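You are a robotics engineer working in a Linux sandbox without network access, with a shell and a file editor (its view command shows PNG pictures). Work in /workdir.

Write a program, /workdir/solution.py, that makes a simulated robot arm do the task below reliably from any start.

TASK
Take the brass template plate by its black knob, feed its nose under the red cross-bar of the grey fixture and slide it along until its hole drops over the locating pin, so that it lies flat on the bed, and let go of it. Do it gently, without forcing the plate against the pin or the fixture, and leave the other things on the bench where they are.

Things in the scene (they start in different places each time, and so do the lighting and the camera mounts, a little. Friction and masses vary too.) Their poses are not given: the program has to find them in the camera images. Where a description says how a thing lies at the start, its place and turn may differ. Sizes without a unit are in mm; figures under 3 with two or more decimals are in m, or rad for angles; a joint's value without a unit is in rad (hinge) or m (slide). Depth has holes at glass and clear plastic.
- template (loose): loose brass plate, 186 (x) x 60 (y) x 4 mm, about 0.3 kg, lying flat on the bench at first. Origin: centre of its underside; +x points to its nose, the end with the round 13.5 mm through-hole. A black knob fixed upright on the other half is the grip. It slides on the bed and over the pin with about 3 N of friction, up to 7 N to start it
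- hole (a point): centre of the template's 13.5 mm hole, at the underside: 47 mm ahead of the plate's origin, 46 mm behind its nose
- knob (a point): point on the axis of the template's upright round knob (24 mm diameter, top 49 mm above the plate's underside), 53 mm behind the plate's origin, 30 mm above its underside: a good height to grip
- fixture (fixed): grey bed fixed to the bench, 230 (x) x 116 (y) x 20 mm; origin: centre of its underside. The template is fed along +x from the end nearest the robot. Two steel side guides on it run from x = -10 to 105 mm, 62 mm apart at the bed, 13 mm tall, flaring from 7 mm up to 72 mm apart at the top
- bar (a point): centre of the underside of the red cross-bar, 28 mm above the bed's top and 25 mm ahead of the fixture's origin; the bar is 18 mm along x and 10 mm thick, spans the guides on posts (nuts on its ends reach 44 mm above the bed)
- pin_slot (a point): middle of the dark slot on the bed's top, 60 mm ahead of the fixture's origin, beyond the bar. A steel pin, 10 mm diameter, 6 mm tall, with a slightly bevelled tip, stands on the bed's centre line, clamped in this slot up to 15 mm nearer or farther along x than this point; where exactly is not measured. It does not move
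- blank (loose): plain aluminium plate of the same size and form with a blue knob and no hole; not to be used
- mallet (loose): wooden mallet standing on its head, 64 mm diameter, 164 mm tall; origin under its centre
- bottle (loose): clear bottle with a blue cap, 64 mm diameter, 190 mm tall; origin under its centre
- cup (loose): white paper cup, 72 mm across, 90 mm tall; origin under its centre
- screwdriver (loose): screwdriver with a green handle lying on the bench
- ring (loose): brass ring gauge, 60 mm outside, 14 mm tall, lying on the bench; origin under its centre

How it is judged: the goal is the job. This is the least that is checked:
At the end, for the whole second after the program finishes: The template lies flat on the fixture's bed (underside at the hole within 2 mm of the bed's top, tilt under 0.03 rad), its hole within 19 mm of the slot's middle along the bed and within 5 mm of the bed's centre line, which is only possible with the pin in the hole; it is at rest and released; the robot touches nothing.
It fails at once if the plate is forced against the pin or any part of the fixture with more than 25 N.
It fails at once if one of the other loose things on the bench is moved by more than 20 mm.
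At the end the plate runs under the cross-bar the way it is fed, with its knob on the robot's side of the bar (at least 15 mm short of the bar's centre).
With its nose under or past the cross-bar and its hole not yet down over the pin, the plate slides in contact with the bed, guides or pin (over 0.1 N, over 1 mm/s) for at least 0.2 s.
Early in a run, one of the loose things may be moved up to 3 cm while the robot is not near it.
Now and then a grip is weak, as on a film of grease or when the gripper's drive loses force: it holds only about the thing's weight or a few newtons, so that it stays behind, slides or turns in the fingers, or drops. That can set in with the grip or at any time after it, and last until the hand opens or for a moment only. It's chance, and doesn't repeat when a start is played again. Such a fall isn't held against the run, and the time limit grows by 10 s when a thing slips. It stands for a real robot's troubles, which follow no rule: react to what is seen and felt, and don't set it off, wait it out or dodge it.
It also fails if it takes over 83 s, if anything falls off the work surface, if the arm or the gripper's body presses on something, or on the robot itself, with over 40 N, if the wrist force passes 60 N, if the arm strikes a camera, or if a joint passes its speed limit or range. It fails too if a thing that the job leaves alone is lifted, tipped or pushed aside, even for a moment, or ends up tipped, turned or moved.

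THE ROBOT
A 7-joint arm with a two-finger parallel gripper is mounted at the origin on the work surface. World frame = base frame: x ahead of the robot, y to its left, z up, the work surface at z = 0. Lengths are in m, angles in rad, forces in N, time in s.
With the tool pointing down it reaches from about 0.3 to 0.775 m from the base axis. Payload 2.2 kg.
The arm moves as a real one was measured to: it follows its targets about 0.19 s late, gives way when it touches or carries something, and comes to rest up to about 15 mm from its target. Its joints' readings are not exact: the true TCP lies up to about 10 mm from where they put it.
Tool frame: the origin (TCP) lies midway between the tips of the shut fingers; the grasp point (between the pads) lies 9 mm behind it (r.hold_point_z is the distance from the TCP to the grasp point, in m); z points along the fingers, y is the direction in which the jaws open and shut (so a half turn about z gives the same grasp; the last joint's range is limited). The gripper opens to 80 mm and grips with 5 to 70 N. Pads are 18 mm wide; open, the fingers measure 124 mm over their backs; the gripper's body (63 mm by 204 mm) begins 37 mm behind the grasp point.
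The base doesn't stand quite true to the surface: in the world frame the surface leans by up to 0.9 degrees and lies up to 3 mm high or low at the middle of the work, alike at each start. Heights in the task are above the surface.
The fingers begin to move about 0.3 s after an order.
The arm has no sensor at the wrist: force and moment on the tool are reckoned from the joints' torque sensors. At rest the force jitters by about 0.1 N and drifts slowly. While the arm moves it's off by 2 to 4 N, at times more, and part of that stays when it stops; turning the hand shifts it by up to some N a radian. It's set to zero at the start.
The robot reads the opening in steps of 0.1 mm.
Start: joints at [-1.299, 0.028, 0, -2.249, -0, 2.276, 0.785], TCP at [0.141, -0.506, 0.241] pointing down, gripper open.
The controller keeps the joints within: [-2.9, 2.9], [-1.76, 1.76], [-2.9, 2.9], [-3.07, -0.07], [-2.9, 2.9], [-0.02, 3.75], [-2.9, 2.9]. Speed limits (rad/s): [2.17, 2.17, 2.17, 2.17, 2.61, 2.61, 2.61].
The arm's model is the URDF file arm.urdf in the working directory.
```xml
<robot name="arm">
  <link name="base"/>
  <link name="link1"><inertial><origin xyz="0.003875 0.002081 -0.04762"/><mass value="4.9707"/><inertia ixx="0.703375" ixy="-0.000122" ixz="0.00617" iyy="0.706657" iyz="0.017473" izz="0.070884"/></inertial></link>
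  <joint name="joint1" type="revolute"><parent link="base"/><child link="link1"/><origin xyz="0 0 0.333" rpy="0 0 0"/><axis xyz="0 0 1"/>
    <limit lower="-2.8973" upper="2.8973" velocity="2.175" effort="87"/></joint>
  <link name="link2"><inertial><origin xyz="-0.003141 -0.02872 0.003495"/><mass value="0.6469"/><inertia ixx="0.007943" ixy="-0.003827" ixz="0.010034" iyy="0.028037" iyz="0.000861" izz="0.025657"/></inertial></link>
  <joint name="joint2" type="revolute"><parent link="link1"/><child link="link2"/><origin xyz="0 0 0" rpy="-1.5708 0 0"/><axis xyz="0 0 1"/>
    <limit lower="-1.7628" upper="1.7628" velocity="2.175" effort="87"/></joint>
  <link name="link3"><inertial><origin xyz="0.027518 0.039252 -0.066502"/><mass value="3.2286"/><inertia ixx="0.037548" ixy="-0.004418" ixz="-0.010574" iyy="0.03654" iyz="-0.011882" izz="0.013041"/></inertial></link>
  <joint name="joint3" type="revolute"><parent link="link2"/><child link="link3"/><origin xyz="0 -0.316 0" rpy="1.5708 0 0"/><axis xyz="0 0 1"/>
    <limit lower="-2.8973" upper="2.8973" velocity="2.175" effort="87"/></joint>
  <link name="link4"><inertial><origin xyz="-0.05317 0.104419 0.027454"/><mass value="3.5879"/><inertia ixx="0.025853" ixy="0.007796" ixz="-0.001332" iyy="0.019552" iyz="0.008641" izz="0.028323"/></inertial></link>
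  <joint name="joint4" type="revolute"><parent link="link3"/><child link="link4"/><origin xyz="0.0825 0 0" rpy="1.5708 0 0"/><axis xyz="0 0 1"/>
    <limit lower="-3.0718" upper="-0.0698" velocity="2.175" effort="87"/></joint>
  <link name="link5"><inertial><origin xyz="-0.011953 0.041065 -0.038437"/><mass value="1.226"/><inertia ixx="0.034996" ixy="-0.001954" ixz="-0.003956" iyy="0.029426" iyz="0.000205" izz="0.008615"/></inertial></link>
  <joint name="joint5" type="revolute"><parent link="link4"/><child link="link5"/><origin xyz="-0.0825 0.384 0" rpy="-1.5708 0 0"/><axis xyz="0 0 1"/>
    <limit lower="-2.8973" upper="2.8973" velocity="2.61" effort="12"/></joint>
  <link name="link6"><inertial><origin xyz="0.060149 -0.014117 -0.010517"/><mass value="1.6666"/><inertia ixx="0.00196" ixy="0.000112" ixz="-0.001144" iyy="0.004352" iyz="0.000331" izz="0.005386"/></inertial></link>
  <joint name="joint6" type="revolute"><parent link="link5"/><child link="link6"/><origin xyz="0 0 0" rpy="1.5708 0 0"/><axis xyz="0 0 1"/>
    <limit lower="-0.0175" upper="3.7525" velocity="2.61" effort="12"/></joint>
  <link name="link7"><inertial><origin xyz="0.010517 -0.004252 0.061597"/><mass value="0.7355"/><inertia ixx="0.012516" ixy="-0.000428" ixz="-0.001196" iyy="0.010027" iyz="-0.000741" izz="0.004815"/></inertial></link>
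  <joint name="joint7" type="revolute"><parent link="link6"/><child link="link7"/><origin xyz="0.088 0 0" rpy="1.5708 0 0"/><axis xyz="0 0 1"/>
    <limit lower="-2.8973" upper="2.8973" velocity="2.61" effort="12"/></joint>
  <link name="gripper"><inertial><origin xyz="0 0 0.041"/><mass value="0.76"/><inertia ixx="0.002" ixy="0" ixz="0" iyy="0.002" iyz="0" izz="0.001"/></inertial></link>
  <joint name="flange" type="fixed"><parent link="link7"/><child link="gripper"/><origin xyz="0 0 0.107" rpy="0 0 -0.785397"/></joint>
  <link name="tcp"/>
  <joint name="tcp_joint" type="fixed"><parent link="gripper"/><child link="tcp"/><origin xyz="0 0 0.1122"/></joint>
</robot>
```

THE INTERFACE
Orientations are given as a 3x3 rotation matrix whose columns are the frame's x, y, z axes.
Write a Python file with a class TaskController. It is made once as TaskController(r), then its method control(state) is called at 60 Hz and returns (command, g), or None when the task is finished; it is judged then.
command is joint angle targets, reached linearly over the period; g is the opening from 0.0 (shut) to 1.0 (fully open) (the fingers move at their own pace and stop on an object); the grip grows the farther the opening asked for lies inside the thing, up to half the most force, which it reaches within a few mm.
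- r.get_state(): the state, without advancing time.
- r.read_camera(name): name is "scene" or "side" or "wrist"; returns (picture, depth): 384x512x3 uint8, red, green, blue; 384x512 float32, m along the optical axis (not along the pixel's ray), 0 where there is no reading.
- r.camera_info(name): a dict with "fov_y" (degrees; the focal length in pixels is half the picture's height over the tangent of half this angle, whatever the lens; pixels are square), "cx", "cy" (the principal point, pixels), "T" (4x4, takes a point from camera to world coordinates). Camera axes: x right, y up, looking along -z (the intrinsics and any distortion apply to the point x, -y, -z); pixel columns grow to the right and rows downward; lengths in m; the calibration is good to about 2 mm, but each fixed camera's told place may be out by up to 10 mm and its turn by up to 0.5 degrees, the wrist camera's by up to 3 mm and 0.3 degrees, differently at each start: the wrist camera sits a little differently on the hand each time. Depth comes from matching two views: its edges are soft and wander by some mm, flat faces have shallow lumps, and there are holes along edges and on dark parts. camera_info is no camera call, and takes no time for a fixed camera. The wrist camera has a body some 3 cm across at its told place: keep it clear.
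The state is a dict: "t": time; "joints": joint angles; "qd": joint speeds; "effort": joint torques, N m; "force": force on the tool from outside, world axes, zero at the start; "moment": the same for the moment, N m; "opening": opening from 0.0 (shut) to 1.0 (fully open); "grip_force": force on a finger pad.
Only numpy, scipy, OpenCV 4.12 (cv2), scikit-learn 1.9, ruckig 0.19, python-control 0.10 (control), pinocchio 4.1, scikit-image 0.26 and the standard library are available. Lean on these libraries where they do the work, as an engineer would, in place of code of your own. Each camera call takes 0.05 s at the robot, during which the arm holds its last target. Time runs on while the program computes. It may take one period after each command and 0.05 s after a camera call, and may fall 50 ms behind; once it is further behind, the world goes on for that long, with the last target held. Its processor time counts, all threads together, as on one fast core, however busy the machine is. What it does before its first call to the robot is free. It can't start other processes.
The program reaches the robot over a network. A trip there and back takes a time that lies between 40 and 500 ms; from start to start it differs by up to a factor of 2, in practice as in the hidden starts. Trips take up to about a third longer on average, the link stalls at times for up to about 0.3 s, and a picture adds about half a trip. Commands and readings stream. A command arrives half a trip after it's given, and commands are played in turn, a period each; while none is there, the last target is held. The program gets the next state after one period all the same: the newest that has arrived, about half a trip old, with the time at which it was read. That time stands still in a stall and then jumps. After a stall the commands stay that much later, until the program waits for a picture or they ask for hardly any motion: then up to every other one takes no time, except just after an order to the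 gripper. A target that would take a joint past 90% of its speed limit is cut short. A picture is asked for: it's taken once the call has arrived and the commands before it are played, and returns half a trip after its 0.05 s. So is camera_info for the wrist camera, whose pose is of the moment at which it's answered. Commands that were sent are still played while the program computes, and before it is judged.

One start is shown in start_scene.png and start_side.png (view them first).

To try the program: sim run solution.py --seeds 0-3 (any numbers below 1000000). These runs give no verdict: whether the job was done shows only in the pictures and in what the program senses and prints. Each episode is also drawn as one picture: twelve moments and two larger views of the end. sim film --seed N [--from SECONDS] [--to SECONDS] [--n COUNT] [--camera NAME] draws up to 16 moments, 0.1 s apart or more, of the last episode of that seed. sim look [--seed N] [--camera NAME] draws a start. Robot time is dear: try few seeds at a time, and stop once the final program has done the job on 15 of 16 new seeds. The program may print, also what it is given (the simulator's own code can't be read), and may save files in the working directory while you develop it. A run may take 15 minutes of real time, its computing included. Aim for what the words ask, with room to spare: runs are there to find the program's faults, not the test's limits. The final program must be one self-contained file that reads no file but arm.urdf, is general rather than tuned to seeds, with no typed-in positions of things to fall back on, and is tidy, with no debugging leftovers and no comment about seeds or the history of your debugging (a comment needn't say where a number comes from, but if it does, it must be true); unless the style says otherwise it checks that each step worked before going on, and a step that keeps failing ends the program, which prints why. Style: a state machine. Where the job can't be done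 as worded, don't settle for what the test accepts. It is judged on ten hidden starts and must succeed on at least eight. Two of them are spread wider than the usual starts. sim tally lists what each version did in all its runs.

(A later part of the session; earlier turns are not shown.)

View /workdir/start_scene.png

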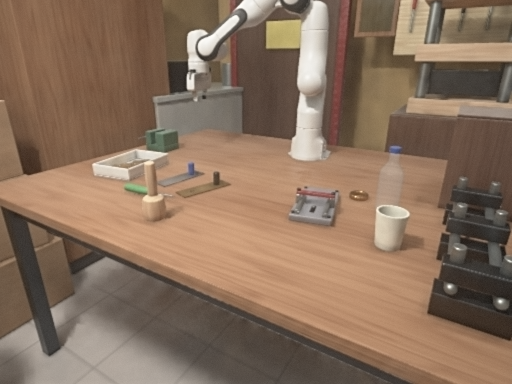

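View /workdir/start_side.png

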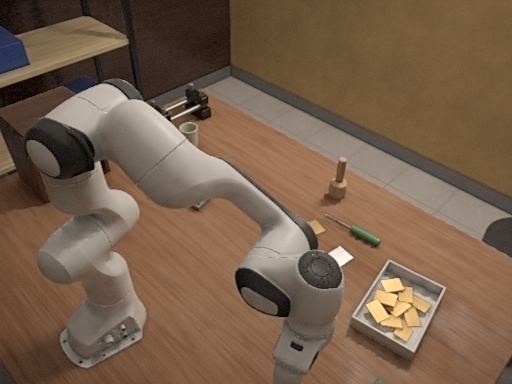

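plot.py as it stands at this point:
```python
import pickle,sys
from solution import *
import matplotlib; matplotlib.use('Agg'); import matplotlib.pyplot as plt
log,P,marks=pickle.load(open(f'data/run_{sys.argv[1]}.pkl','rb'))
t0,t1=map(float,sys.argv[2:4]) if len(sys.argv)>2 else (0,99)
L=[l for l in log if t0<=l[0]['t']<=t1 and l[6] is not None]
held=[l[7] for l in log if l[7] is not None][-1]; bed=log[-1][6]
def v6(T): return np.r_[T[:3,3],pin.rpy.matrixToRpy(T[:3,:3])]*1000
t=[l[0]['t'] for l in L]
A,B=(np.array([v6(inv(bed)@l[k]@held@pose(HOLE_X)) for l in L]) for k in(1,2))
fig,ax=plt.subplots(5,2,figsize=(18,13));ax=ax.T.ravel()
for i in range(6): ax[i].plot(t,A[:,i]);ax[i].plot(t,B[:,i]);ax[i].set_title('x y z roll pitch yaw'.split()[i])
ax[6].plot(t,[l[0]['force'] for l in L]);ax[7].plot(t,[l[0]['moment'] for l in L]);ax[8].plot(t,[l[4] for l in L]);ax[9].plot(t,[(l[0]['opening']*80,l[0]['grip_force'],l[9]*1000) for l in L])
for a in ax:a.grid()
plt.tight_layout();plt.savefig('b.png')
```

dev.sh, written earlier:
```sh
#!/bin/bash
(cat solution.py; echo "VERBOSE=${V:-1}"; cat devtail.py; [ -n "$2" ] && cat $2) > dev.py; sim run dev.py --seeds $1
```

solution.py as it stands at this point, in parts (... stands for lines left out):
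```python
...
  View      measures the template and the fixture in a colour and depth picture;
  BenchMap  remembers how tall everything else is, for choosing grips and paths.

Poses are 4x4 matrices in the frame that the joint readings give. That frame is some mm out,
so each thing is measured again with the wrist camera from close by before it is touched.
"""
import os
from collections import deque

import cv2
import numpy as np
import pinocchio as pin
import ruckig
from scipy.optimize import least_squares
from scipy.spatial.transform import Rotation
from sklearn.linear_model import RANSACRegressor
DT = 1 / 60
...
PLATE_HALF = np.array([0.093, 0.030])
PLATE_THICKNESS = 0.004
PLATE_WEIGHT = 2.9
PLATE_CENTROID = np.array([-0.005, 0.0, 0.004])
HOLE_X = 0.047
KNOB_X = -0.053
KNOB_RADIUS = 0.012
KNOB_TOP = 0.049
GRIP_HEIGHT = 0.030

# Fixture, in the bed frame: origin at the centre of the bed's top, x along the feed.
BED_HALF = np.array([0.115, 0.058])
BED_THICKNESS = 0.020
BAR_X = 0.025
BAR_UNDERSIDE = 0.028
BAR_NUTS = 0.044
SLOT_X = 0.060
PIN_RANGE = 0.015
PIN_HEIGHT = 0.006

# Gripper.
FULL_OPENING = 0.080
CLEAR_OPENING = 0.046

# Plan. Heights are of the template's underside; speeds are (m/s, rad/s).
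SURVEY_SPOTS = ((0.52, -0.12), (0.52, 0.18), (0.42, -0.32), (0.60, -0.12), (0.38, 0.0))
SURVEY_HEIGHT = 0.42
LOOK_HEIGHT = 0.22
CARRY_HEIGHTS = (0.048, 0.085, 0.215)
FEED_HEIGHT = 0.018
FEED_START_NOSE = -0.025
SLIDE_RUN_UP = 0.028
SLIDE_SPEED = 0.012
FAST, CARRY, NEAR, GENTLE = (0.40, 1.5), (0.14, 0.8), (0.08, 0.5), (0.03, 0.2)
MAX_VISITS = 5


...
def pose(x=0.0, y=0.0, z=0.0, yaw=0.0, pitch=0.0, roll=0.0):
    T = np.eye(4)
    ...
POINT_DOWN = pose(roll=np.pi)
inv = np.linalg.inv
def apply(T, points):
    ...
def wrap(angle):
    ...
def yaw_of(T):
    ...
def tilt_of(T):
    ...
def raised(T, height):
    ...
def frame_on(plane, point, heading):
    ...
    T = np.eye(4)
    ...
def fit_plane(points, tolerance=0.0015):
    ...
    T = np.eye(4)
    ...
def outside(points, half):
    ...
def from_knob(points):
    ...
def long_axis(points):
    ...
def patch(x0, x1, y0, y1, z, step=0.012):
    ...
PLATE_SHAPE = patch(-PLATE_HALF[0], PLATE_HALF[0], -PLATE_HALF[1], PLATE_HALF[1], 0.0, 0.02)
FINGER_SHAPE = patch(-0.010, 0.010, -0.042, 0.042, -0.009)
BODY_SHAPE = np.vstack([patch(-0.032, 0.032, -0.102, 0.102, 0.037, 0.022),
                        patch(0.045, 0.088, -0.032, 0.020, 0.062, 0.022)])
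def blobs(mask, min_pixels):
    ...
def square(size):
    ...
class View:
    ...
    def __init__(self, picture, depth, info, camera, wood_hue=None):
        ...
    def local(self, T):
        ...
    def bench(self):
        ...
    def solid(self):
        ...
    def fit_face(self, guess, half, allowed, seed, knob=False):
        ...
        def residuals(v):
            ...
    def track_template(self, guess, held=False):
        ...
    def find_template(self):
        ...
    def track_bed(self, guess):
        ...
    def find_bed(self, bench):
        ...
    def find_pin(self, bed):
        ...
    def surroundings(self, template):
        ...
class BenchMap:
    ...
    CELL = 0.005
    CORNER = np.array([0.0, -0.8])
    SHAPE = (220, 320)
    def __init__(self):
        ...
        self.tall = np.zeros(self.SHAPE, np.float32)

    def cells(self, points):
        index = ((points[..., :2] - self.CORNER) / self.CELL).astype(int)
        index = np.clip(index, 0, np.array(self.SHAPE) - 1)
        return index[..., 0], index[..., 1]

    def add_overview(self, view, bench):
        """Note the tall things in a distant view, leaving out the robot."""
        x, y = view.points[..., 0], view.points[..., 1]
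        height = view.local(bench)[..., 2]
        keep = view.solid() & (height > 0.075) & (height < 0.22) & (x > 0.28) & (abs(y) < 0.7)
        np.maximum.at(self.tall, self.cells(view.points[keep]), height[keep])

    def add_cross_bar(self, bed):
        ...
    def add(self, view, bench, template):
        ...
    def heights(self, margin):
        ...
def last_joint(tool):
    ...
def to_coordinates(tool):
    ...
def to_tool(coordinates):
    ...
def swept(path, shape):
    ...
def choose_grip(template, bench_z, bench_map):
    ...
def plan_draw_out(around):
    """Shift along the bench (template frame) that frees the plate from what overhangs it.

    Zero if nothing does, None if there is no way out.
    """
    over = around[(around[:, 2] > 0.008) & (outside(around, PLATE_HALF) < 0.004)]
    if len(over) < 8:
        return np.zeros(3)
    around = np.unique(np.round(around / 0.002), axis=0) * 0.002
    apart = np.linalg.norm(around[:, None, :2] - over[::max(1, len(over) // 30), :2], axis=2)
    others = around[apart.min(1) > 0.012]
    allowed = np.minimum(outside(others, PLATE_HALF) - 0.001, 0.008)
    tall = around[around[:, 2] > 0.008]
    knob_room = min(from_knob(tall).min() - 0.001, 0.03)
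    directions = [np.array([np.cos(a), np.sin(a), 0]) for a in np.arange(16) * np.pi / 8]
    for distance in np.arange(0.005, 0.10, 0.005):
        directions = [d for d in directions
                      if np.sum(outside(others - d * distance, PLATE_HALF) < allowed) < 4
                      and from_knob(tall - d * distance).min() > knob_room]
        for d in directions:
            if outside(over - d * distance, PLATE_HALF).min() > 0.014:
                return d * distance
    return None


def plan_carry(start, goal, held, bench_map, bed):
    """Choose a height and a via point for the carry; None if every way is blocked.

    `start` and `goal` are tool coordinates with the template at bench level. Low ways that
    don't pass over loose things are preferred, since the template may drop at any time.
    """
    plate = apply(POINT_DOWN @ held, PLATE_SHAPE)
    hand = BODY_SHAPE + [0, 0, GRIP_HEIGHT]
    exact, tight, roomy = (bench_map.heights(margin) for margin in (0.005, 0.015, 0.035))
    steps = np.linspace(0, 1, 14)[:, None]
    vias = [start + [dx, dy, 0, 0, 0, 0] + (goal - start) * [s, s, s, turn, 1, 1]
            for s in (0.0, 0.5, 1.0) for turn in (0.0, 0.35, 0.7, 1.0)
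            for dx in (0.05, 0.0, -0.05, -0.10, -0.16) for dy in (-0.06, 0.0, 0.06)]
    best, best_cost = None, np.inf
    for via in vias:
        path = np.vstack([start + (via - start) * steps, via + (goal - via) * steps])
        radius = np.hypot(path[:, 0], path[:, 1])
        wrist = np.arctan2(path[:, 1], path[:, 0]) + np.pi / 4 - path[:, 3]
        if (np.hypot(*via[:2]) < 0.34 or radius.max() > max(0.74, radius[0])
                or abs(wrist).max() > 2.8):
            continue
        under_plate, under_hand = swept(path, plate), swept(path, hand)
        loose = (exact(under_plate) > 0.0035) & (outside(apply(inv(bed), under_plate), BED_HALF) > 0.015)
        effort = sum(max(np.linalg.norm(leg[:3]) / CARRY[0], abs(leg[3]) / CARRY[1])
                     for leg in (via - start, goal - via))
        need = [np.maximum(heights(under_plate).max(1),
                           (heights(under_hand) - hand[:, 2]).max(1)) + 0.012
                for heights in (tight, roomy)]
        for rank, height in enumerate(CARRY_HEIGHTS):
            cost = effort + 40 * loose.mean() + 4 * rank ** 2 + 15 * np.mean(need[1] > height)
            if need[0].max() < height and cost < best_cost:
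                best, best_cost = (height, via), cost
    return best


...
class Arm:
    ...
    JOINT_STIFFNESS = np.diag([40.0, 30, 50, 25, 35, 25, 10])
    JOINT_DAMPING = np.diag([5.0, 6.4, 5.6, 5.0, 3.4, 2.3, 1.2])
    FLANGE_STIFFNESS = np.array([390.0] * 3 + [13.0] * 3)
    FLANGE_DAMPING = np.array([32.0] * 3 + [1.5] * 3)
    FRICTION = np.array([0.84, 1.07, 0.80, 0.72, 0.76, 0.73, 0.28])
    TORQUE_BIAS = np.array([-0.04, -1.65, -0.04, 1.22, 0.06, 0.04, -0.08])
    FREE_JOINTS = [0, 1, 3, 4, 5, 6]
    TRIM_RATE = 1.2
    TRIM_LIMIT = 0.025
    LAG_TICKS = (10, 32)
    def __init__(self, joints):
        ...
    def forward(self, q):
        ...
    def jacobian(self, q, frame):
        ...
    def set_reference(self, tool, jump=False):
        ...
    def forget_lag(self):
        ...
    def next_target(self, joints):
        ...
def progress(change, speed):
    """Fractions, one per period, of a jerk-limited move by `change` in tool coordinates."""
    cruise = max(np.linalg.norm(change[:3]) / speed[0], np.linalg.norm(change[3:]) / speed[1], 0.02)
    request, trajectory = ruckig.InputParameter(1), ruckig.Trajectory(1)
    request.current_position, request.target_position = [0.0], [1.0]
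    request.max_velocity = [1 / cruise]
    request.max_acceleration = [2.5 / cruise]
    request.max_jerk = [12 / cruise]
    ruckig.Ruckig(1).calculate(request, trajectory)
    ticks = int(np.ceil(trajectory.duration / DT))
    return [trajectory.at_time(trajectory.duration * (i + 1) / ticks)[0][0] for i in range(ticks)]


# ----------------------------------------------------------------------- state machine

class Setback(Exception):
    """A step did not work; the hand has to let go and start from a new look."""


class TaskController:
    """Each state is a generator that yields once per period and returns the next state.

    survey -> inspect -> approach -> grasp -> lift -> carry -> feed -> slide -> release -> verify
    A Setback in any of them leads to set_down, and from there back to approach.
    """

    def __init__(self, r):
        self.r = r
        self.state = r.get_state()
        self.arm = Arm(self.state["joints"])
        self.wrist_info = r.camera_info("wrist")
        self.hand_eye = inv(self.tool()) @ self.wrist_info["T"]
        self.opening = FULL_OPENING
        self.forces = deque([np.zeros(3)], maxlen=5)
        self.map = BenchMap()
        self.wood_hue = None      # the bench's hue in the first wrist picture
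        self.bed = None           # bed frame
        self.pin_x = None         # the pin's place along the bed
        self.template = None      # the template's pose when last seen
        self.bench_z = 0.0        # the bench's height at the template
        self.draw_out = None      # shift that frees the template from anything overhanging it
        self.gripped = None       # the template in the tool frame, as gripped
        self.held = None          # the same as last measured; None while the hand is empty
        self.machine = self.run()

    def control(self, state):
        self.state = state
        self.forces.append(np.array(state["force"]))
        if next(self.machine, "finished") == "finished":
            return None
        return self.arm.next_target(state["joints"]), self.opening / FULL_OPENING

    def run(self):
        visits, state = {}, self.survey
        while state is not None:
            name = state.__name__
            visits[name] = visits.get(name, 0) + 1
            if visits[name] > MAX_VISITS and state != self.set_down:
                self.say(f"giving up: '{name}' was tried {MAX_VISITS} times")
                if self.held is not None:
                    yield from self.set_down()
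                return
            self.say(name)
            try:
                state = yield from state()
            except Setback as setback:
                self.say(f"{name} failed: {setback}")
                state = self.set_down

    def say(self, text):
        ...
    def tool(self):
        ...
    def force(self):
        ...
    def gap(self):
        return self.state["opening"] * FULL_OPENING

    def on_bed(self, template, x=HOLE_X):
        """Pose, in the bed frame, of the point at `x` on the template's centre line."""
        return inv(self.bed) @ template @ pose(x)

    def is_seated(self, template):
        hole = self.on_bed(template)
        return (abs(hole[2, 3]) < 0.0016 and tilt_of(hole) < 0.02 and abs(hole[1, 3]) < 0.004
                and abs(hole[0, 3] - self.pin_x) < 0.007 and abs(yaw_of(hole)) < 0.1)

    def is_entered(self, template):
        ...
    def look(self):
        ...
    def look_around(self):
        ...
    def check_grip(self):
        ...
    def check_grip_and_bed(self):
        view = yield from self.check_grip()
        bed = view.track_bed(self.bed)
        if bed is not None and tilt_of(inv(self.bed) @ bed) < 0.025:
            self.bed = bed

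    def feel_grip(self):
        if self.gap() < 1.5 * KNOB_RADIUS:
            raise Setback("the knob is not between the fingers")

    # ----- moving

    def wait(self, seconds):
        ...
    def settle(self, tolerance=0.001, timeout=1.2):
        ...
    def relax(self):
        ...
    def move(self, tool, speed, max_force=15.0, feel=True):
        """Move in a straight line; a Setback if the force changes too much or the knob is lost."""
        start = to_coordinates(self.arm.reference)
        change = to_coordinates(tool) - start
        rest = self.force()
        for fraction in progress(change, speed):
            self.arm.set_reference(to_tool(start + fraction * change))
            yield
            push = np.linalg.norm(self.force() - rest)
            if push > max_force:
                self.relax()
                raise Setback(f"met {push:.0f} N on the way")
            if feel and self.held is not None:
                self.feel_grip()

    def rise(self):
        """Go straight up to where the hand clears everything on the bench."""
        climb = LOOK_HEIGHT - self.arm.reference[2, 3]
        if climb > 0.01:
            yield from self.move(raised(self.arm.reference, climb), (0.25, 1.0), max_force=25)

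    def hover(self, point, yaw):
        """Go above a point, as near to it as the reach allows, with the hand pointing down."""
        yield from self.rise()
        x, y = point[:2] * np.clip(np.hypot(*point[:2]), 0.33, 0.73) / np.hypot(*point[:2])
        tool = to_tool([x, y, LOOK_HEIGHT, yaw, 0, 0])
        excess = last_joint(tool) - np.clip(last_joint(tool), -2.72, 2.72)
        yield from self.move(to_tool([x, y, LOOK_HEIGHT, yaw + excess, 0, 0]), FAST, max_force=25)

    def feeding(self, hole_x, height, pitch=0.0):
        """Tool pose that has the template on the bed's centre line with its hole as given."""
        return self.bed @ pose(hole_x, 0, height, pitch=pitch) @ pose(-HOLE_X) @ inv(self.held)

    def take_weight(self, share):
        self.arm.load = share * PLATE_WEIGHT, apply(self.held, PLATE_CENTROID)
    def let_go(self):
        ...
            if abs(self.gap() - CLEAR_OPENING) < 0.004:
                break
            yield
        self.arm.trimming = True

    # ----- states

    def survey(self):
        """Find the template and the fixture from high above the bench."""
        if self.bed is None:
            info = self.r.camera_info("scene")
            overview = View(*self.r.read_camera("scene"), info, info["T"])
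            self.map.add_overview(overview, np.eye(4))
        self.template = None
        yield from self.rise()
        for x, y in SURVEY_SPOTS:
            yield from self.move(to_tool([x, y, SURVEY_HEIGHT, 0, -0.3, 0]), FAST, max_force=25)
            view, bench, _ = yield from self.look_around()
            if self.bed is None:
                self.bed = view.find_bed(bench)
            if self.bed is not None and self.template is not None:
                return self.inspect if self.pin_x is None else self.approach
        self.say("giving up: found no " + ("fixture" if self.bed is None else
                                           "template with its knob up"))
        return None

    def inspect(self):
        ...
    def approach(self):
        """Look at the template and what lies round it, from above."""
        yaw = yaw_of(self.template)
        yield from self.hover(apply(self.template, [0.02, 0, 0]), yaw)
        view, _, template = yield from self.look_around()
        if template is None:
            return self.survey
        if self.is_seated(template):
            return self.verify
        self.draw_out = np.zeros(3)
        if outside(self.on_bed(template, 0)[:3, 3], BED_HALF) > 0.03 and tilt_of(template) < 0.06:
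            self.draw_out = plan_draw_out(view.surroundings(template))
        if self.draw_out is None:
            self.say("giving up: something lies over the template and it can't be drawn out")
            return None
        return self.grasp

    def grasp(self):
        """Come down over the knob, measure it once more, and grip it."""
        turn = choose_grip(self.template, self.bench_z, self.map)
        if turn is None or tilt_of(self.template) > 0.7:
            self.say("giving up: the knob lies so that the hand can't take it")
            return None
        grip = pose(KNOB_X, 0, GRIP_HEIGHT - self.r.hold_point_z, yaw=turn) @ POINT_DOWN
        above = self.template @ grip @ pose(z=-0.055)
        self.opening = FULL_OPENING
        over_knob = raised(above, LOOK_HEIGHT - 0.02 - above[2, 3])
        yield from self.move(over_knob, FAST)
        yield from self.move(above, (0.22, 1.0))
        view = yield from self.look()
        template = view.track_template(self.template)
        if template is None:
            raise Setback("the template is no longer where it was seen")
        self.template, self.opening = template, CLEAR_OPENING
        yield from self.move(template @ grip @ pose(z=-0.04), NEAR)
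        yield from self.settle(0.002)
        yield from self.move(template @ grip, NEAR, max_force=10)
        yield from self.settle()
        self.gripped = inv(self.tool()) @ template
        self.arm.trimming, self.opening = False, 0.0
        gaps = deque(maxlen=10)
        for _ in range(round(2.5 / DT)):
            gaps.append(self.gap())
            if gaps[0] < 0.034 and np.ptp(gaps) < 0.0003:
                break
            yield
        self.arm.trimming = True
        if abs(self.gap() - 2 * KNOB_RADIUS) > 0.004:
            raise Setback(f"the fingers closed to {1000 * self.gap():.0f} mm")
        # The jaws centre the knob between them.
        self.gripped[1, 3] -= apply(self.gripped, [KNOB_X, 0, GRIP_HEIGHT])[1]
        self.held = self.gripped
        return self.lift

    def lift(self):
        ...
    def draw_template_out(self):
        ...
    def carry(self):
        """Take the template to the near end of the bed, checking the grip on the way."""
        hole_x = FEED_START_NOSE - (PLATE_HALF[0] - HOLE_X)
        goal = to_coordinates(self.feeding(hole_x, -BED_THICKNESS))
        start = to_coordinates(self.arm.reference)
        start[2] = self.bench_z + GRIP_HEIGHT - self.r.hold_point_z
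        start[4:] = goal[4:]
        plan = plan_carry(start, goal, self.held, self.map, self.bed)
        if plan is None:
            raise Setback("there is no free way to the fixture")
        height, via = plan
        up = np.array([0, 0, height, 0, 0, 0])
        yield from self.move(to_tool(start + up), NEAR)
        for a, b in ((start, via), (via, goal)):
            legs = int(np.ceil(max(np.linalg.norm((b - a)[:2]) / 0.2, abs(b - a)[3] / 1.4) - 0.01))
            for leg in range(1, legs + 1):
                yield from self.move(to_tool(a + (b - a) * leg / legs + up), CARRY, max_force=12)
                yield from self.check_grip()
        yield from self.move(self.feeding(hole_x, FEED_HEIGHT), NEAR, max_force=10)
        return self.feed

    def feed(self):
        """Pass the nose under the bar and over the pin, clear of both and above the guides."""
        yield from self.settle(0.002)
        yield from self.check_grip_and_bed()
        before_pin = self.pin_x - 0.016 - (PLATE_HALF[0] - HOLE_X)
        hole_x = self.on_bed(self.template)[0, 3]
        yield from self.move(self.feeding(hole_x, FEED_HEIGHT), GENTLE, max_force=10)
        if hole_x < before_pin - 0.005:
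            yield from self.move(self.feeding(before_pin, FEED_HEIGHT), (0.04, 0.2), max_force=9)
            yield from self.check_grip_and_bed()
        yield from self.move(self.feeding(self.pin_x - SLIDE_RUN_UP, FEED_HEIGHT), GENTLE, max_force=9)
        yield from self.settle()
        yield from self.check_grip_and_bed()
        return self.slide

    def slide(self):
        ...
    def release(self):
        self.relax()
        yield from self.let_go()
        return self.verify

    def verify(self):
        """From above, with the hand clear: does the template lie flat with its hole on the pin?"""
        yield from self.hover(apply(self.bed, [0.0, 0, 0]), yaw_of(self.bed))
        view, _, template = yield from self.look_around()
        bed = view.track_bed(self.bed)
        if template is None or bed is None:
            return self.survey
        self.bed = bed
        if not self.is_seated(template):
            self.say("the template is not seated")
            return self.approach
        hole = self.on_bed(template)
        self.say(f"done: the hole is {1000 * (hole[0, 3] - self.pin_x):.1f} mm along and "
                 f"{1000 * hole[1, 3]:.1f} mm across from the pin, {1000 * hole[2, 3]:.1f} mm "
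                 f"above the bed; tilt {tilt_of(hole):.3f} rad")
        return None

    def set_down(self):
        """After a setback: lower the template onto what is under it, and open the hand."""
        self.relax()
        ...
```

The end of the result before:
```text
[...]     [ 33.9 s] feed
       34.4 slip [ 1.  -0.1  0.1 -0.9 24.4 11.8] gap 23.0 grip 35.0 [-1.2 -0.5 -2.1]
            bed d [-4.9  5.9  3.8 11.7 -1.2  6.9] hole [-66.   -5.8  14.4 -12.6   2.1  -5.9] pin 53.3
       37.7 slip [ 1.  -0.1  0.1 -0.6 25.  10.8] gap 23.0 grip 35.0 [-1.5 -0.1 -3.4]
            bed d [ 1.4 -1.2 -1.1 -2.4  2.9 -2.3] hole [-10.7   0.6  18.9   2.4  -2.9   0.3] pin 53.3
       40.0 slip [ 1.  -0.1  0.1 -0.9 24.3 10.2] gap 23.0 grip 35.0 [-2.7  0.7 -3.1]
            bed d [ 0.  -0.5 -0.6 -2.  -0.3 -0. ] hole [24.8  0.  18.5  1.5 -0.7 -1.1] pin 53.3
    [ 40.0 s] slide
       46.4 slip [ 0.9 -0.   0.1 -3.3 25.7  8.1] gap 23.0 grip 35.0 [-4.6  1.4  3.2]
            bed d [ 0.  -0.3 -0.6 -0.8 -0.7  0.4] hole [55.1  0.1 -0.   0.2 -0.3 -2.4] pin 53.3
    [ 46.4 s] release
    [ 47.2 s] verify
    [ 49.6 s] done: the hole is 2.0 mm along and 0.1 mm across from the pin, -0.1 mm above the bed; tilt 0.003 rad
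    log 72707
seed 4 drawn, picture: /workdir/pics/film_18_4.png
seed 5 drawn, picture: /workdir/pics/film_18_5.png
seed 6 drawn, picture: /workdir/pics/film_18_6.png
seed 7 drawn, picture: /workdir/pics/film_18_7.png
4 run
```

```bash
cd /workdir; python plot.py 72707 11 18; sim film --seed 7 --from 13 --to 16 --n 16 --camera wrist
```

View /workdir/b.png

```text
picture: /workdir/pics/part_0_7.png
```

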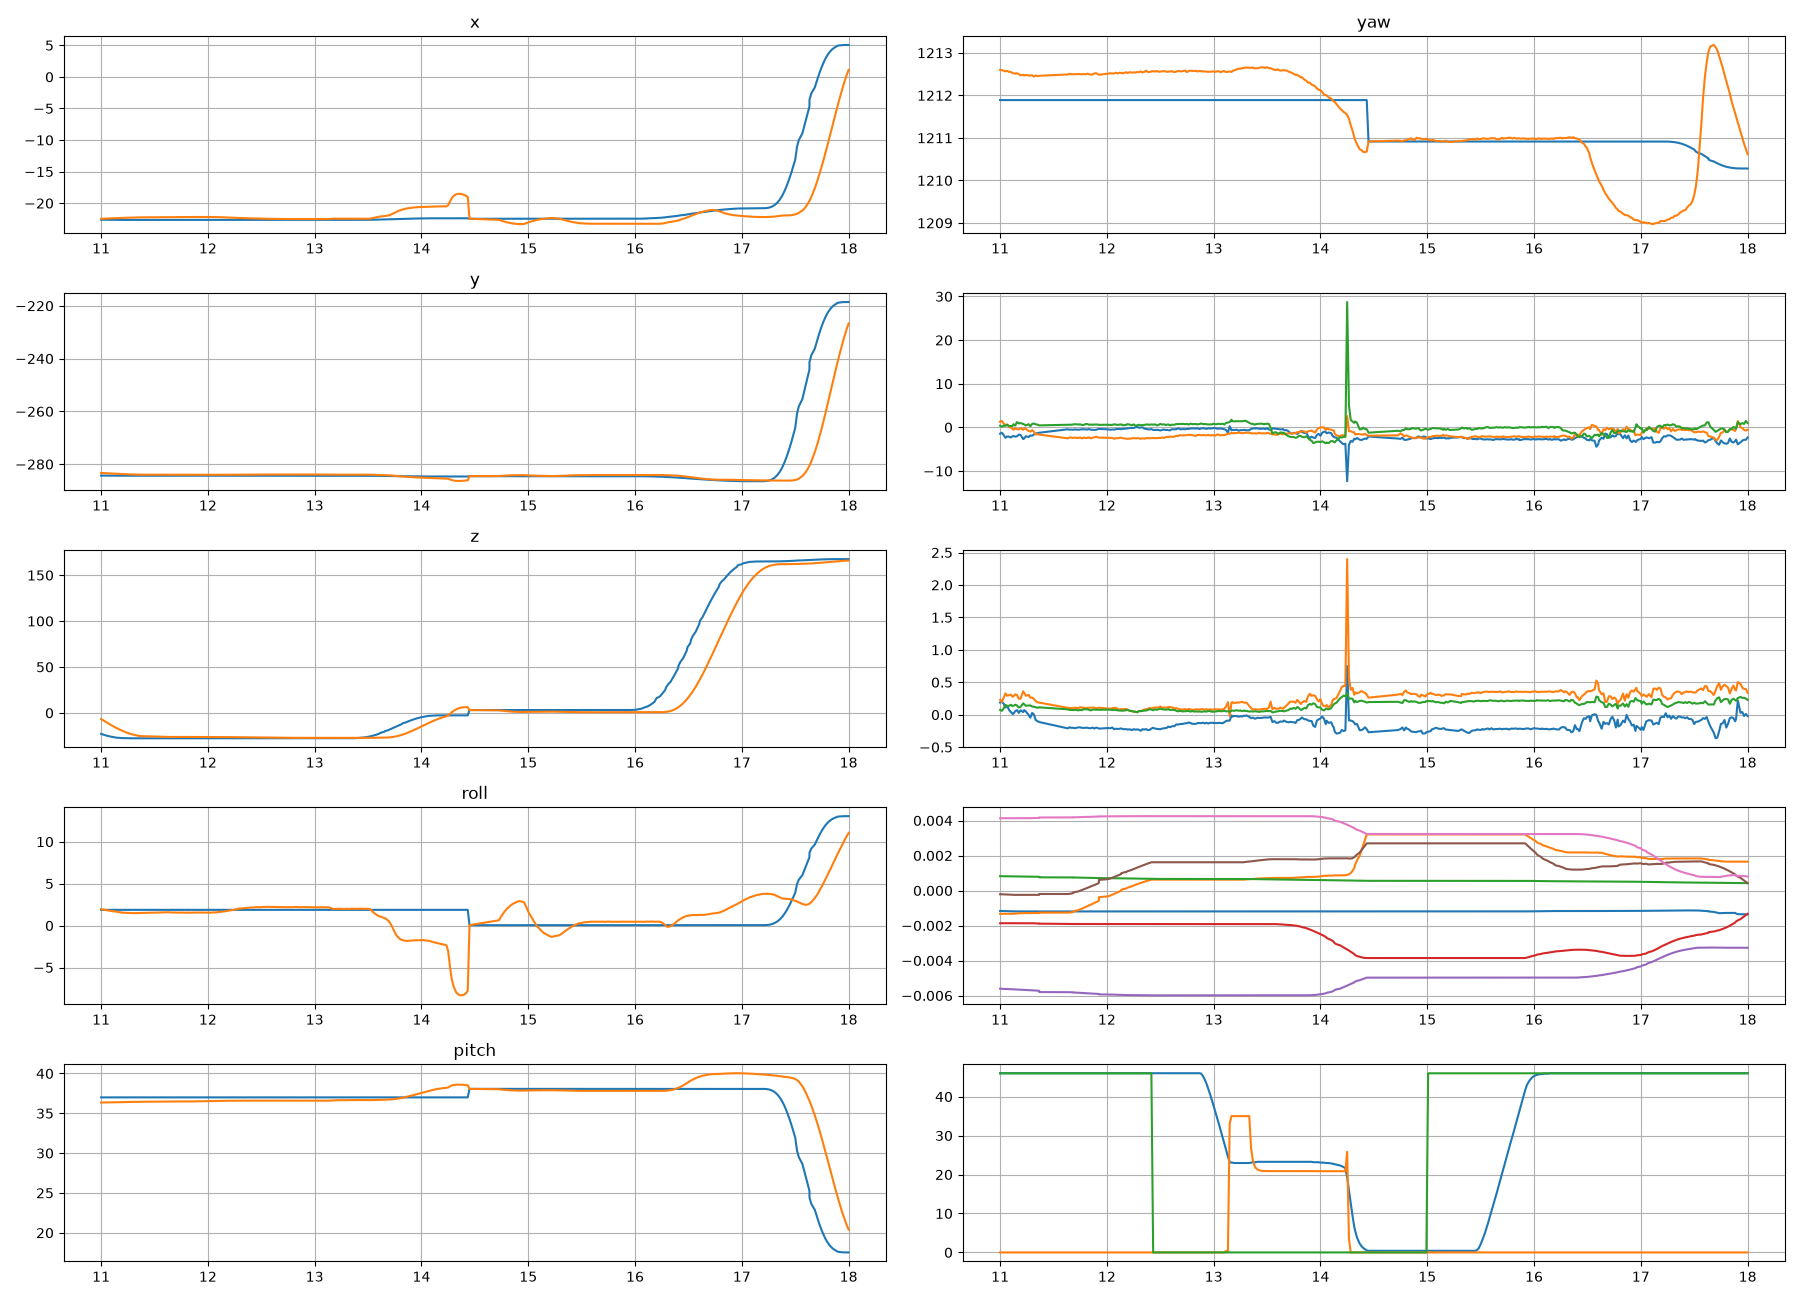

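```bash
cd /workdir; python - <<'EOF'
s=open('solution.py').read()
def rep(a,b):
    global s
    assert s.count(a)==1,(s.count(a),a); s=s.replace(a,b)
rep("FEED_START_NOSE = -0.025","FEED_START_NOSE = -0.028")
rep("KNOB_TOP = 0.049\n","KNOB_TOP = 0.049\nKNOB_TO_NOSE = PLATE_HALF[0] - KNOB_X\nHOLE_TO_NOSE = PLATE_HALF[0] - HOLE_X\n")
s=s.replace("(PLATE_HALF[0] - HOLE_X)","HOLE_TO_NOSE")
rep("CLEAR_OPENING = 0.046\n","CLEAR_OPENING = 0.046\nFIRM_GRIP = 27.0\n")
rep("self.feeding(hole_x, FEED_HEIGHT), NEAR, max_force=10)","self.feeding(hole_x, FEED_HEIGHT + 0.005), NEAR, max_force=10)")
# bed refresh
rep('''        view = yield from self.check_grip()
        bed = view.track_bed(self.bed)
        if bed is not None and tilt_of(inv(self.bed) @ bed) < 0.025:
            self.bed = bed
''','''        self.update_bed((yield from self.check_grip()))

    def update_bed(self, view):
        """Measure the bed again from where the hand now is; False if the view doesn't allow it."""
        bed = view.track_bed(self.bed)
        if bed is None or tilt_of(inv(self.bed) @ bed) > 0.03:
            return False
        self.bed = bed
        return True
''')
rep('''    def is_seated(self''','''    def is_over_bed(self, template):
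        return outside(self.on_bed(template, 0)[:3, 3], BED_HALF) < 0.02

    def is_seated(self''')
rep('''        if self.is_seated(template):
            return self.verify
        self.draw_out = np.zeros(3)
        if outside(self.on_bed(template, 0)[:3, 3], BED_HALF) > 0.03 and tilt_of(template) < 0.06:
            self.draw_out = plan_draw_out(view.surroundings(template))
''','''        self.draw_out = np.zeros(3)
        if self.is_over_bed(template):
            self.update_bed(view)
            if self.is_seated(template):
                return self.verify
        elif tilt_of(inv(bench) @ template) < 0.015:
            self.draw_out = plan_draw_out(view.surroundings(template))
''')
rep('''        view, _, template = yield from self.look_around()
        if template is None:
            return self.survey''','''        view, bench, template = yield from self.look_around()
        if template is None:
            return self.survey''')
rep('''        bed = view.track_bed(self.bed)
        if template is None or bed is None:
            return self.survey
        self.bed = bed
''','''        if template is None or not self.update_bed(view):
            return self.survey
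''')
rep('''        template = view.track_template(self.template)
        if template is None:
            raise Setback("the template is no longer where it was seen")
''','''        template = view.find_template()
        if template is None or np.linalg.norm((template - self.template)[:3, 3]) > 0.018:
            raise Setback("the template is no longer where it was seen")
        if self.is_over_bed(template):
            self.update_bed(view)
''')
rep('''                return d * distance
    return None''','''                return d * distance
    only_beside = np.sum(outside(over, PLATE_HALF) < -0.001) < 8
    return np.zeros(3) if only_beside else None''')
rep('''            raise Setback("the knob is not between the fingers")
''','''            raise Setback("the knob is not between the fingers")
        if max(self.grip_forces) < FIRM_GRIP:
            raise Setback(f"the grip has fallen to {self.grip_forces[-1]:.0f} N")
''')
rep('''        self.map = BenchMap()
''','''        self.grip_forces = deque([0.0], maxlen=4)
        self.map = BenchMap()
''')
rep('''        if next(self.machine''','''        self.grip_forces.append(state["grip_force"])
        if next(self.machine''')
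rep('''    def survey(self):
        """Find the template and the fixture from high above the bench."""
        if self.bed is None:
            info = self.r.camera_info("scene")
            overview = View(*self.r.read_camera("scene"), info, info["T"])
            self.map.add_overview(overview, np.eye(4))
''','''    def overview(self):
        """Map the tall things with the scene camera while the arm is out of the way."""
        info = self.r.camera_info("scene")
        self.map.add_overview(View(*self.r.read_camera("scene"), info, info["T"]))
        yield
        return self.survey

    def survey(self):
        """Find the template and the fixture from high above the bench."""
''')
rep("visits, state = {}, self.survey","visits, state = {}, self.overview")
rep('''add_overview(self, view, bench):''','''add_overview(self, view):''')
rep('''        x, y = view.points[..., 0], view.points[..., 1]
        height = view.local(bench)[..., 2]
''','''        x, y, height = np.moveaxis(view.points, -1, 0)
''')
rep('''    survey -> inspect -> approach -> grasp -> lift -> carry -> feed -> slide -> release -> verify
''','''    overview -> survey -> inspect -> approach -> grasp -> lift -> carry -> feed -> slide
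    -> release -> verify
''')
rep('''        if (np.hypot(*via[:2]) < 0.34 or radius.max() > max(0.74, radius[0])
''','''        if (radius.min() < min(0.32, radius[0], radius[-1]) or radius.max() > max(0.74, radius[0])
''')
rep("15 * np.mean(need[1] > height)","20 * np.mean(need[1] > height)")
a=s.index("        self.relax()\n        self.arm.trimming = False\n        yield from self.wait(0.3)")
s=s[:a]+'''        self.relax()
        self.arm.trimming = False
        if self.held is not None:
            view = yield from self.look()
            self.template = self.tool() @ self.gripped
            if self.gap() > KNOB_RADIUS:
                with suppress(Setback):
                    yield from self.move(self.lowered(view), (0.04, 0.2), max_force=8, feel=False)
        yield from self.let_go()
        return self.survey if self.template is None or self.pin_x is None else self.approach

    def lowered(self, view):
        """Tool pose that lays the template down; if it hangs nose down, about its nose."""
        knob = apply(self.template, [KNOB_X, 0, 0])
        if self.is_over_bed(self.template):
            drop = self.on_bed(self.template, KNOB_X)[2, 3]
        else:
            drop = min(self.on_bed(self.template, KNOB_X)[2, 3] + BED_THICKNESS,
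                       knob[2] - self.bench_z)
        heading = self.template[:3, 0]
        plane = fit_plane(view.points[view.brass & (np.linalg.norm(view.points - knob, axis=2) < 0.1)])
        hang = 0.0 if plane is None else np.arcsin(np.clip(plane[:3, 2] @ heading, 0, 1))
        back = KNOB_TO_NOSE * (1 - np.cos(hang)) + GRIP_HEIGHT * np.sin(hang)
        return pose(*(-back * heading[:2]), -max(drop, 0)) @ self.arm.reference
'''
rep("from collections import deque\n","from collections import deque\nfrom contextlib import suppress\n")
open('solution.py','w').write(s)
EOF
cat > inj.py <<'EOF'
_B2=TaskController
class TaskController(_B2):
    plan=None; t0=None; fired=False; over=False
    def say(s,t):
        super().say(t)
        if s.plan is None: s.plan=PLANS[int(PICS[0][0].sum())%100000] if PICS else None
        if s.plan and t==s.plan[0] and s.t0 is None: s.t0=s.state['t']+s.plan[1]
    def control(s,st):
        if s.fired and not s.over or s.fired and st['t']<s.tend+1:
            st=dict(st); st['grip_force']=35.   # pad force gives no warning
        out=super().control(st)
        if out and s.t0 and st['t']>s.t0 and not s.over:
            if not s.fired: s.fired=True; print('INJECT',s.plan,st['t']); s.t0=st['t']
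            s.tend=st['t']
            if s.opening>0 or st['t']>s.t0+s.plan[3]: s.over=True
            else: return out[0],s.plan[2]/80
        return out
EOF
(cat inj.py; echo "PLANS={71281:('carry',2.5,23.6,99),45849:('feed',1.8,23.6,99),37684:('feed',4.6,27,.5),72707:('carry',5.5,27,.5)}") > i1.py; ./dev.sh 4-7 i1.py
```

```text
seed 4: ran (58.91 s, 0.85 s of it while the program computed)
  peaks (forces smoothed over 0.04 s; joint_speed as a share of its limit): {'wrist_N': 5.66, 'joint_speed': 0.68}
  printed:
    [  0.1 s] overview
    [  0.4 s] survey
    [  3.0 s] inspect
    [  5.2 s] approach
    [  7.4 s] grasp
       turn 0.0 [ 672.9 -145.6    2.3  -13.3   18.6 1273.3]
    [ 13.9 s] lift
    [ 13.9 s] drawing the template out by 15 mm
       15.6 slip [ 1.  -0.9  0.8  0.1 -1.3 16.5] gap 23.0 grip 35.0 [ 6.5 -0.3 -0.9]
       17.1 slip [ 1.  -1.   0.8 -0.8 24.  18.4] gap 23.0 grip 35.0 [ 5.1  2.2 -3.7]
    [ 17.1 s] carry
       carry [ 643.6 -183.3   23.7 1278.2] [ 490.2   84.7   20.  -182.4] (0.048, array([ 406.9, -109.3,   21.9,  255.8]))
    INJECT ('carry', 2.5, 23.6, 99) 19.6167
       20.2 slip [ 1.  -1.   0.8 -0.6 24.7 18.6] gap 23.6 grip 6.9 [ 4.1  1.3 -2.9]
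       22.2 slip [  1.2  -1.   -0.   -0.8 373.   29.1] gap 23.7 grip 4.5 [ 4.5  0.6 -0.8]
    [ 22.2 s] carry failed: the template slipped by 2 mm, tilting 0.37 rad and turning 0.03 rad
    [ 22.2 s] set_down
    [ 25.4 s] approach
    [ 28.1 s] grasp
       turn 0.0 [ 441.1 -104.2    3.1  -13.1   -1.6  273.3]
    [ 33.8 s] lift
       35.5 slip [-0.3 -1.   0.1 -0.2 23.5 21.3] gap 23.0 grip 35.0 [ 3.8 -0.2 -4.5]
    [ 35.5 s] carry
       carry [ 388.  -115.4   24.4  275.8] [ 491.8   84.4   20.4 -185.2] (0.048, array([ 388. , -115.4,   24.4,  275.8]))
       38.6 slip [-0.3 -1.   0.1  0.2 24.3 20. ] gap 23.0 grip 35.0 [ 3.2 -0.3 -3.3]
       40.6 slip [-0.3 -1.1  0.1 -0.4 24.5 21.7] gap 23.0 grip 35.0 [ 2.5  0.  -3.1]
    [ 41.2 s] feed
       41.8 slip [-0.3 -1.1  0.  -0.1 23.9 21.7] gap 23.0 grip 35.0 [ 2.9 -0.5 -3.4]
            bed d [-4.4  4.3  4.9 11.3 -6.2  6.4] hole [-69.6  -4.3  18.5 -11.7   7.7  -5.9] pin 62.5
       45.3 slip [-0.3 -1.1  0.   0.1 24.1 22.2] gap 23.0 grip 35.0 [ 1.8  0.4 -3. ]
            bed d [ 1.  -1.1 -2.  -2.9  7.7 -2.4] hole [-1.4  0.9 19.7  2.8 -8.   2.4] pin 62.5
       47.7 slip [-0.3 -1.1  0.  -0.2 24.3 21.6] gap 23.0 grip 35.0 [ 1.8 -1.6 -3.4]
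            bed d [ 0.  -0.5 -0.6 -2.  -0.2  0.5] hole [33.9  0.3 18.5  1.7  0.  -1.2] pin 62.5
    [ 47.7 s] slide
       54.1 slip [-0.3 -1.2  0.1 -2.1 24.7 20.6] gap 23.0 grip 35.0 [ 0.5 -0.8  4.6]
            bed d [ 0.  -0.2 -0.7 -1.4 -0.9  0.3] hole [64.2  0.4 -0.1  1.   0.5 -1.1] pin 62.5
    [ 54.1 s] release
    [ 54.8 s] verify
    [ 57.2 s] done: the hole is 1.9 mm along and 0.6 mm across from the pin, -0.1 mm above the bed; tilt 0.005 rad
    log 71281
seed 5: ran (65.55 s, 0.99 s of it while the program computed)
  peaks (forces smoothed over 0.04 s; joint_speed as a share of its limit): {'wrist_N': 4.09, 'joint_speed': 0.44}
  printed:
    [  0.1 s] overview
    [  0.3 s] survey
    [  2.9 s] inspect
    [  5.0 s] approach
    [  7.6 s] grasp
       turn 0.30000000000000004 [  595.6  -183.3     3.1    18.5   -12.7 -2439.6]
    [ 13.9 s] lift
       15.4 slip [-0.3 -1.8  0.4 -6.  22.8  4.4] gap 23.1 grip 35.0 [ 0.7 -1.  -2.6]
    [ 15.4 s] carry
       carry [  634.4  -144.2    24.4 -2135. ] [426.1 132.9  22.2 240.5] (0.048, array([ 430.3,   54.3,   23.3, -472.2]))
       18.6 slip [-0.4 -1.8  0.5 -6.4 23.5  6.2] gap 23.1 grip 35.0 [ 0.6 -1.6 -3.2]
       20.7 slip [-0.4 -1.8  0.5 -5.3 23.3  4.6] gap 23.1 grip 35.0 [-0.5 -2.3 -3.6]
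       22.7 slip [-0.4 -1.8  0.5 -6.  24.1  5.8] gap 23.1 grip 35.0 [ 0.4 -2.5 -3. ]
    [ 23.3 s] feed
       23.8 slip [-0.4 -1.7  0.5 -5.4 23.7  3.9] gap 23.1 grip 35.0 [-0.7 -2.4 -1.9]
            bed d [ -4.9   5.5   5.6  13.6 -12.    3.6] hole [-68.5  -5.8  18.7 -12.1  10.8  -6.5] pin 45.6
    INJECT ('feed', 1.8, 23.6, 99) 25.1
       26.9 slip [ -0.6  -1.8   0.1 -34.1 169.4   1.3] gap 23.7 grip 4.3 [-0.4 -1.8 -2.4]
    [ 26.9 s] feed failed: the template slipped by 2 mm, tilting 0.17 rad and turning 0.00 rad
    [ 26.9 s] set_down
    [ 29.2 s] approach
    [ 31.8 s] grasp
       turn 0.0 [526.7 125.9  23.6  -7.9 -14.3 -46.4]
    [ 37.2 s] lift
    [ 37.2 s] lift failed: the grip has fallen to 0 N
    [ 37.2 s] set_down
    [ 38.9 s] approach
    [ 41.5 s] grasp
       turn 0.0 [527.3 124.8  23.8  -8.  -13.1 -32.4]
    [ 47.8 s] lift
    [ 49.1 s] feed
       49.6 slip [-1.4 -1.6  0.2  1.2 26.5 12.5] gap 23.0 grip 35.0 [-1.6 -3.1 -5.1]
            bed d [-0.5  0.5  0.1  1.2 -0.3 -1. ] hole [-26.7  -1.5  13.8  -0.6  27.5  37.2] pin 45.6
       51.8 slip [-1.4 -1.6  0.2  0.6 26.7 12. ] gap 23.0 grip 35.0 [-1.2 -2.1 -4.4]
            bed d [ 0.1  0.2  0.   0.8 -1.   0.8] hole [-17.   -0.3  18.3  -1.4   0.6  -2. ] pin 45.6
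       54.3 slip [-1.4 -1.6  0.2  0.7 27.4 12.8] gap 23.0 grip 35.0 [-1.3 -2.2 -1.8]
            bed d [ 0.1 -0.3 -0.7 -1.9  0.4  0.8] hole [16.9  0.1 18.7  1.7 -0.2 -0.3] pin 45.6
    [ 54.3 s] slide
       60.7 slip [-1.4 -1.7  0.2 -1.4 27.8 12.8] gap 23.0 grip 35.0 [-3.4 -1.1  4.5]
            bed d [ 0.  -0.1 -0.7 -0.8 -1.1 -0.8] hole [47.4  0.6 -0.   0.3 -0.8  1.1] pin 45.6
    [ 60.7 s] release
    [ 61.4 s] verify
    [ 63.9 s] done: the hole is 1.9 mm along and 0.7 mm across from the pin, -0.1 mm above the bed; tilt 0.002 rad
    log 45849
seed 6: ran (67.0 s, 1.11 s of it while the program computed)
  peaks (forces smoothed over 0.04 s; joint_speed as a share of its limit): {'wrist_N': 4.31, 'joint_speed': 0.5}
  printed:
    [  0.1 s] overview
    [  0.3 s] survey
    [  5.0 s] inspect
    [  6.7 s] approach
    [  9.0 s] grasp
       turn 0.0 [ 502.2 -224.1    7.4  -13.3  -14.1 -699.8]
    [ 15.5 s] lift
       17.0 slip [-1.3 -2.   0.4  1.5 26.9 15.8] gap 23.0 grip 35.0 [-1.3  0.1 -4.3]
    [ 17.0 s] carry
       carry [ 460.6 -185.5   28.7 -694.2] [427.5 195.4  25.5 -19.7] (0.048, array([ 300.6, -125.5,   28.7, -694.2]))
       20.4 slip [-1.2 -2.   0.4  1.2 26.6 16.3] gap 23.0 grip 35.0 [-1.6  0.6 -2.3]
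       22.7 slip [-1.2 -1.9  0.4  1.7 27.  15.4] gap 23.0 grip 35.0 [-4.1 -0.6 -3.2]
       25.0 slip [-1.2 -2.   0.4  1.6 27.1 16.5] gap 23.0 grip 35.0 [-3.6 -1.9 -3.4]
    [ 25.6 s] feed
       26.2 slip [-1.2 -2.   0.4  1.9 26.7 16.2] gap 23.0 grip 35.0 [-2.9 -0.9 -3. ]
            bed d [-5.2  5.1  4.4 13.4 -1.4  7.4] hole [-68.8  -5.2  18.9 -13.3   2.3  -8. ] pin 74.2
       30.0 slip [-1.2 -2.   0.4  1.5 26.9 15.6] gap 23.0 grip 35.0 [-3.7 -0.5 -3.9]
            bed d [ 1.6 -1.4 -1.8 -4.6  3.9 -1.5] hole [10.   0.9 19.5  3.9 -3.9  0.2] pin 74.2
    INJECT ('feed', 4.6, 27, 0.5) 30.2333
    [ 31.3 s] feed failed: the knob is not between the fingers
    [ 31.3 s] set_down
    [ 32.7 s] approach
    [ 35.2 s] grasp
       turn 0.0 [570.  193.2  26.   -6.8 -12.4  -2.3]
    [ 40.6 s] lift
    [ 40.7 s] lift failed: the grip has fallen to 13 N
    [ 40.7 s] set_down
    [ 42.2 s] approach
    [ 45.0 s] grasp
       turn 0.0 [571.1 192.9  26.5  -7.  -12.4  11.2]
    [ 50.5 s] lift
    [ 51.7 s] feed
       52.3 slip [-2.  -2.  -0.   1.5 26.  18. ] gap 23.0 grip 35.0 [-4.   0.4 -4.5]
            bed d [-0.7  0.4  0.1  1.1 -0.2  1.1] hole [16.6 -0.7 13.3  0.1 27.2 26.6] pin 74.2
       56.1 slip [-2.  -2.  -0.1  1.4 25.6 16.7] gap 23.0 grip 35.0 [-4.2 -1.7 -3.6]
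            bed d [ 0.  -0.1 -0.5 -0.3 -0.2 -0.7] hole [45.8  0.2 18.7  0.2 -0.6 -0.2] pin 74.2
    [ 56.1 s] slide
       62.4 slip [-2.  -2.2 -0.  -0.2 25.3 15.6] gap 23.0 grip 35.0 [-6.1 -0.3  3.2]
            bed d [ 0.  -0.2 -0.6 -1.9 -1.2  1. ] hole [75.   0.5 -0.2  1.5  0.8 -1.8] pin 74.2
    [ 62.4 s] release
    [ 63.1 s] verify
    [ 65.4 s] done: the hole is 0.7 mm along and 0.1 mm across from the pin, -0.1 mm above the bed; tilt 0.005 rad
    log 37684
seed 7: ran (55.83 s, 0.85 s of it while the program computed)
  peaks (forces smoothed over 0.04 s; joint_speed as a share of its limit): {'wrist_N': 4.29, 'joint_speed': 0.74}
  printed:
    [  0.1 s] overview
    [  0.3 s] survey
    [  2.9 s] inspect
    [  4.8 s] approach
    [  6.8 s] grasp
       turn 0.0 [ 543.3 -232.3    5.9  -14.7   19.2 1114.9]
    [ 13.6 s] lift
       15.0 slip [ 1.3  0.1  0.8 -0.5 24.2 10.3] gap 23.0 grip 35.0 [-3.1 -1.3 -5.3]
    [ 15.0 s] carry
       carry [ 518.  -276.8   27.3 1119.1] [432.2 109.   24.2 -94.6] (0.048, array([ 432.2,  169. ,   24.2, 1119.1]))
       18.2 slip [ 1.2 -0.   0.8 -0.6 24.4 11.1] gap 23.0 grip 35.0 [-2.8 -0.2 -4.2]
       20.4 slip [ 1.2 -0.   0.8 -1.3 24.5 11.7] gap 23.0 grip 35.0 [-2.7 -1.2 -3. ]
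    INJECT ('carry', 5.5, 27, 0.5) 20.5
    [ 21.6 s] carry failed: the knob is not between the fingers
    [ 21.6 s] set_down
    [ 22.9 s] approach
    [ 25.4 s] grasp
       turn 0.0 [ 443.3   92.3    6.6  -12.1    5.6 1506.3]
    [ 31.2 s] lift
       32.6 slip [ 0.6  0.   0.2 -1.  23.6 12.4] gap 23.0 grip 35.0 [-2.6 -0.3 -2.6]
    [ 32.6 s] carry
       carry [ 436.9   39.8   28.  1513.5] [432.6 109.   24.7 -96.4] (0.048, array([ 436.9,   39.8,   28. , 1513.5]))
       35.7 slip [ 0.6 -0.   0.2 -1.2 24.4 13.2] gap 23.0 grip 35.0 [-2.8 -2.1 -2.8]
       37.8 slip [ 0.6 -0.2  0.2 -1.9 24.5 14.3] gap 23.0 grip 35.0 [-1.1 -0.4 -2.4]
    [ 38.3 s] feed
       38.8 slip [ 0.5 -0.1  0.3 -1.2 24.4 12.8] gap 23.0 grip 35.0 [-1.9  0.1 -2.4]
            bed d [-4.7  5.5  4.1 12.  -3.4  3.1] hole [-69.4  -5.5  19.  -11.9   5.3  -3.2] pin 53.4
       42.2 slip [ 0.5 -0.1  0.2 -1.7 24.9 12. ] gap 23.0 grip 35.0 [-2.9  0.6 -3.8]
            bed d [ 1.3 -0.7 -1.4 -2.2  5.   1.1] hole [-10.5   0.5  19.1   1.3  -5.   -2.2] pin 53.4
       44.8 slip [ 0.5 -0.1  0.2 -1.5 24.3 11.7] gap 23.0 grip 35.0 [-1.9  1.  -3.2]
            bed d [-0.1 -0.6 -0.6 -2.   0.1 -0.1] hole [25.   0.4 18.7  2.  -1.1 -0.2] pin 53.4
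    [ 44.8 s] slide
       51.1 slip [ 0.6 -0.1  0.2 -3.8 24.5 10.2] gap 23.0 grip 35.0 [-3.3 -0.9  4.8]
            bed d [ 0.  -0.2 -0.6 -1.1 -1.7  0.3] hole [55.2  0.5 -0.1  0.7 -0.6 -1.5] pin 53.4
    [ 51.1 s] release
    [ 51.8 s] verify
    [ 54.3 s] done: the hole is 1.7 mm along and 0.5 mm across from the pin, -0.1 mm above the bed; tilt 0.002 rad
    log 72707
seed 4 drawn, picture: /workdir/pics/film_22_4.png
seed 5 drawn, picture: /workdir/pics/film_22_5.png
seed 6 drawn, picture: /workdir/pics/film_22_6.png
seed 7 drawn, picture: /workdir/pics/film_22_7.png
4 run
```

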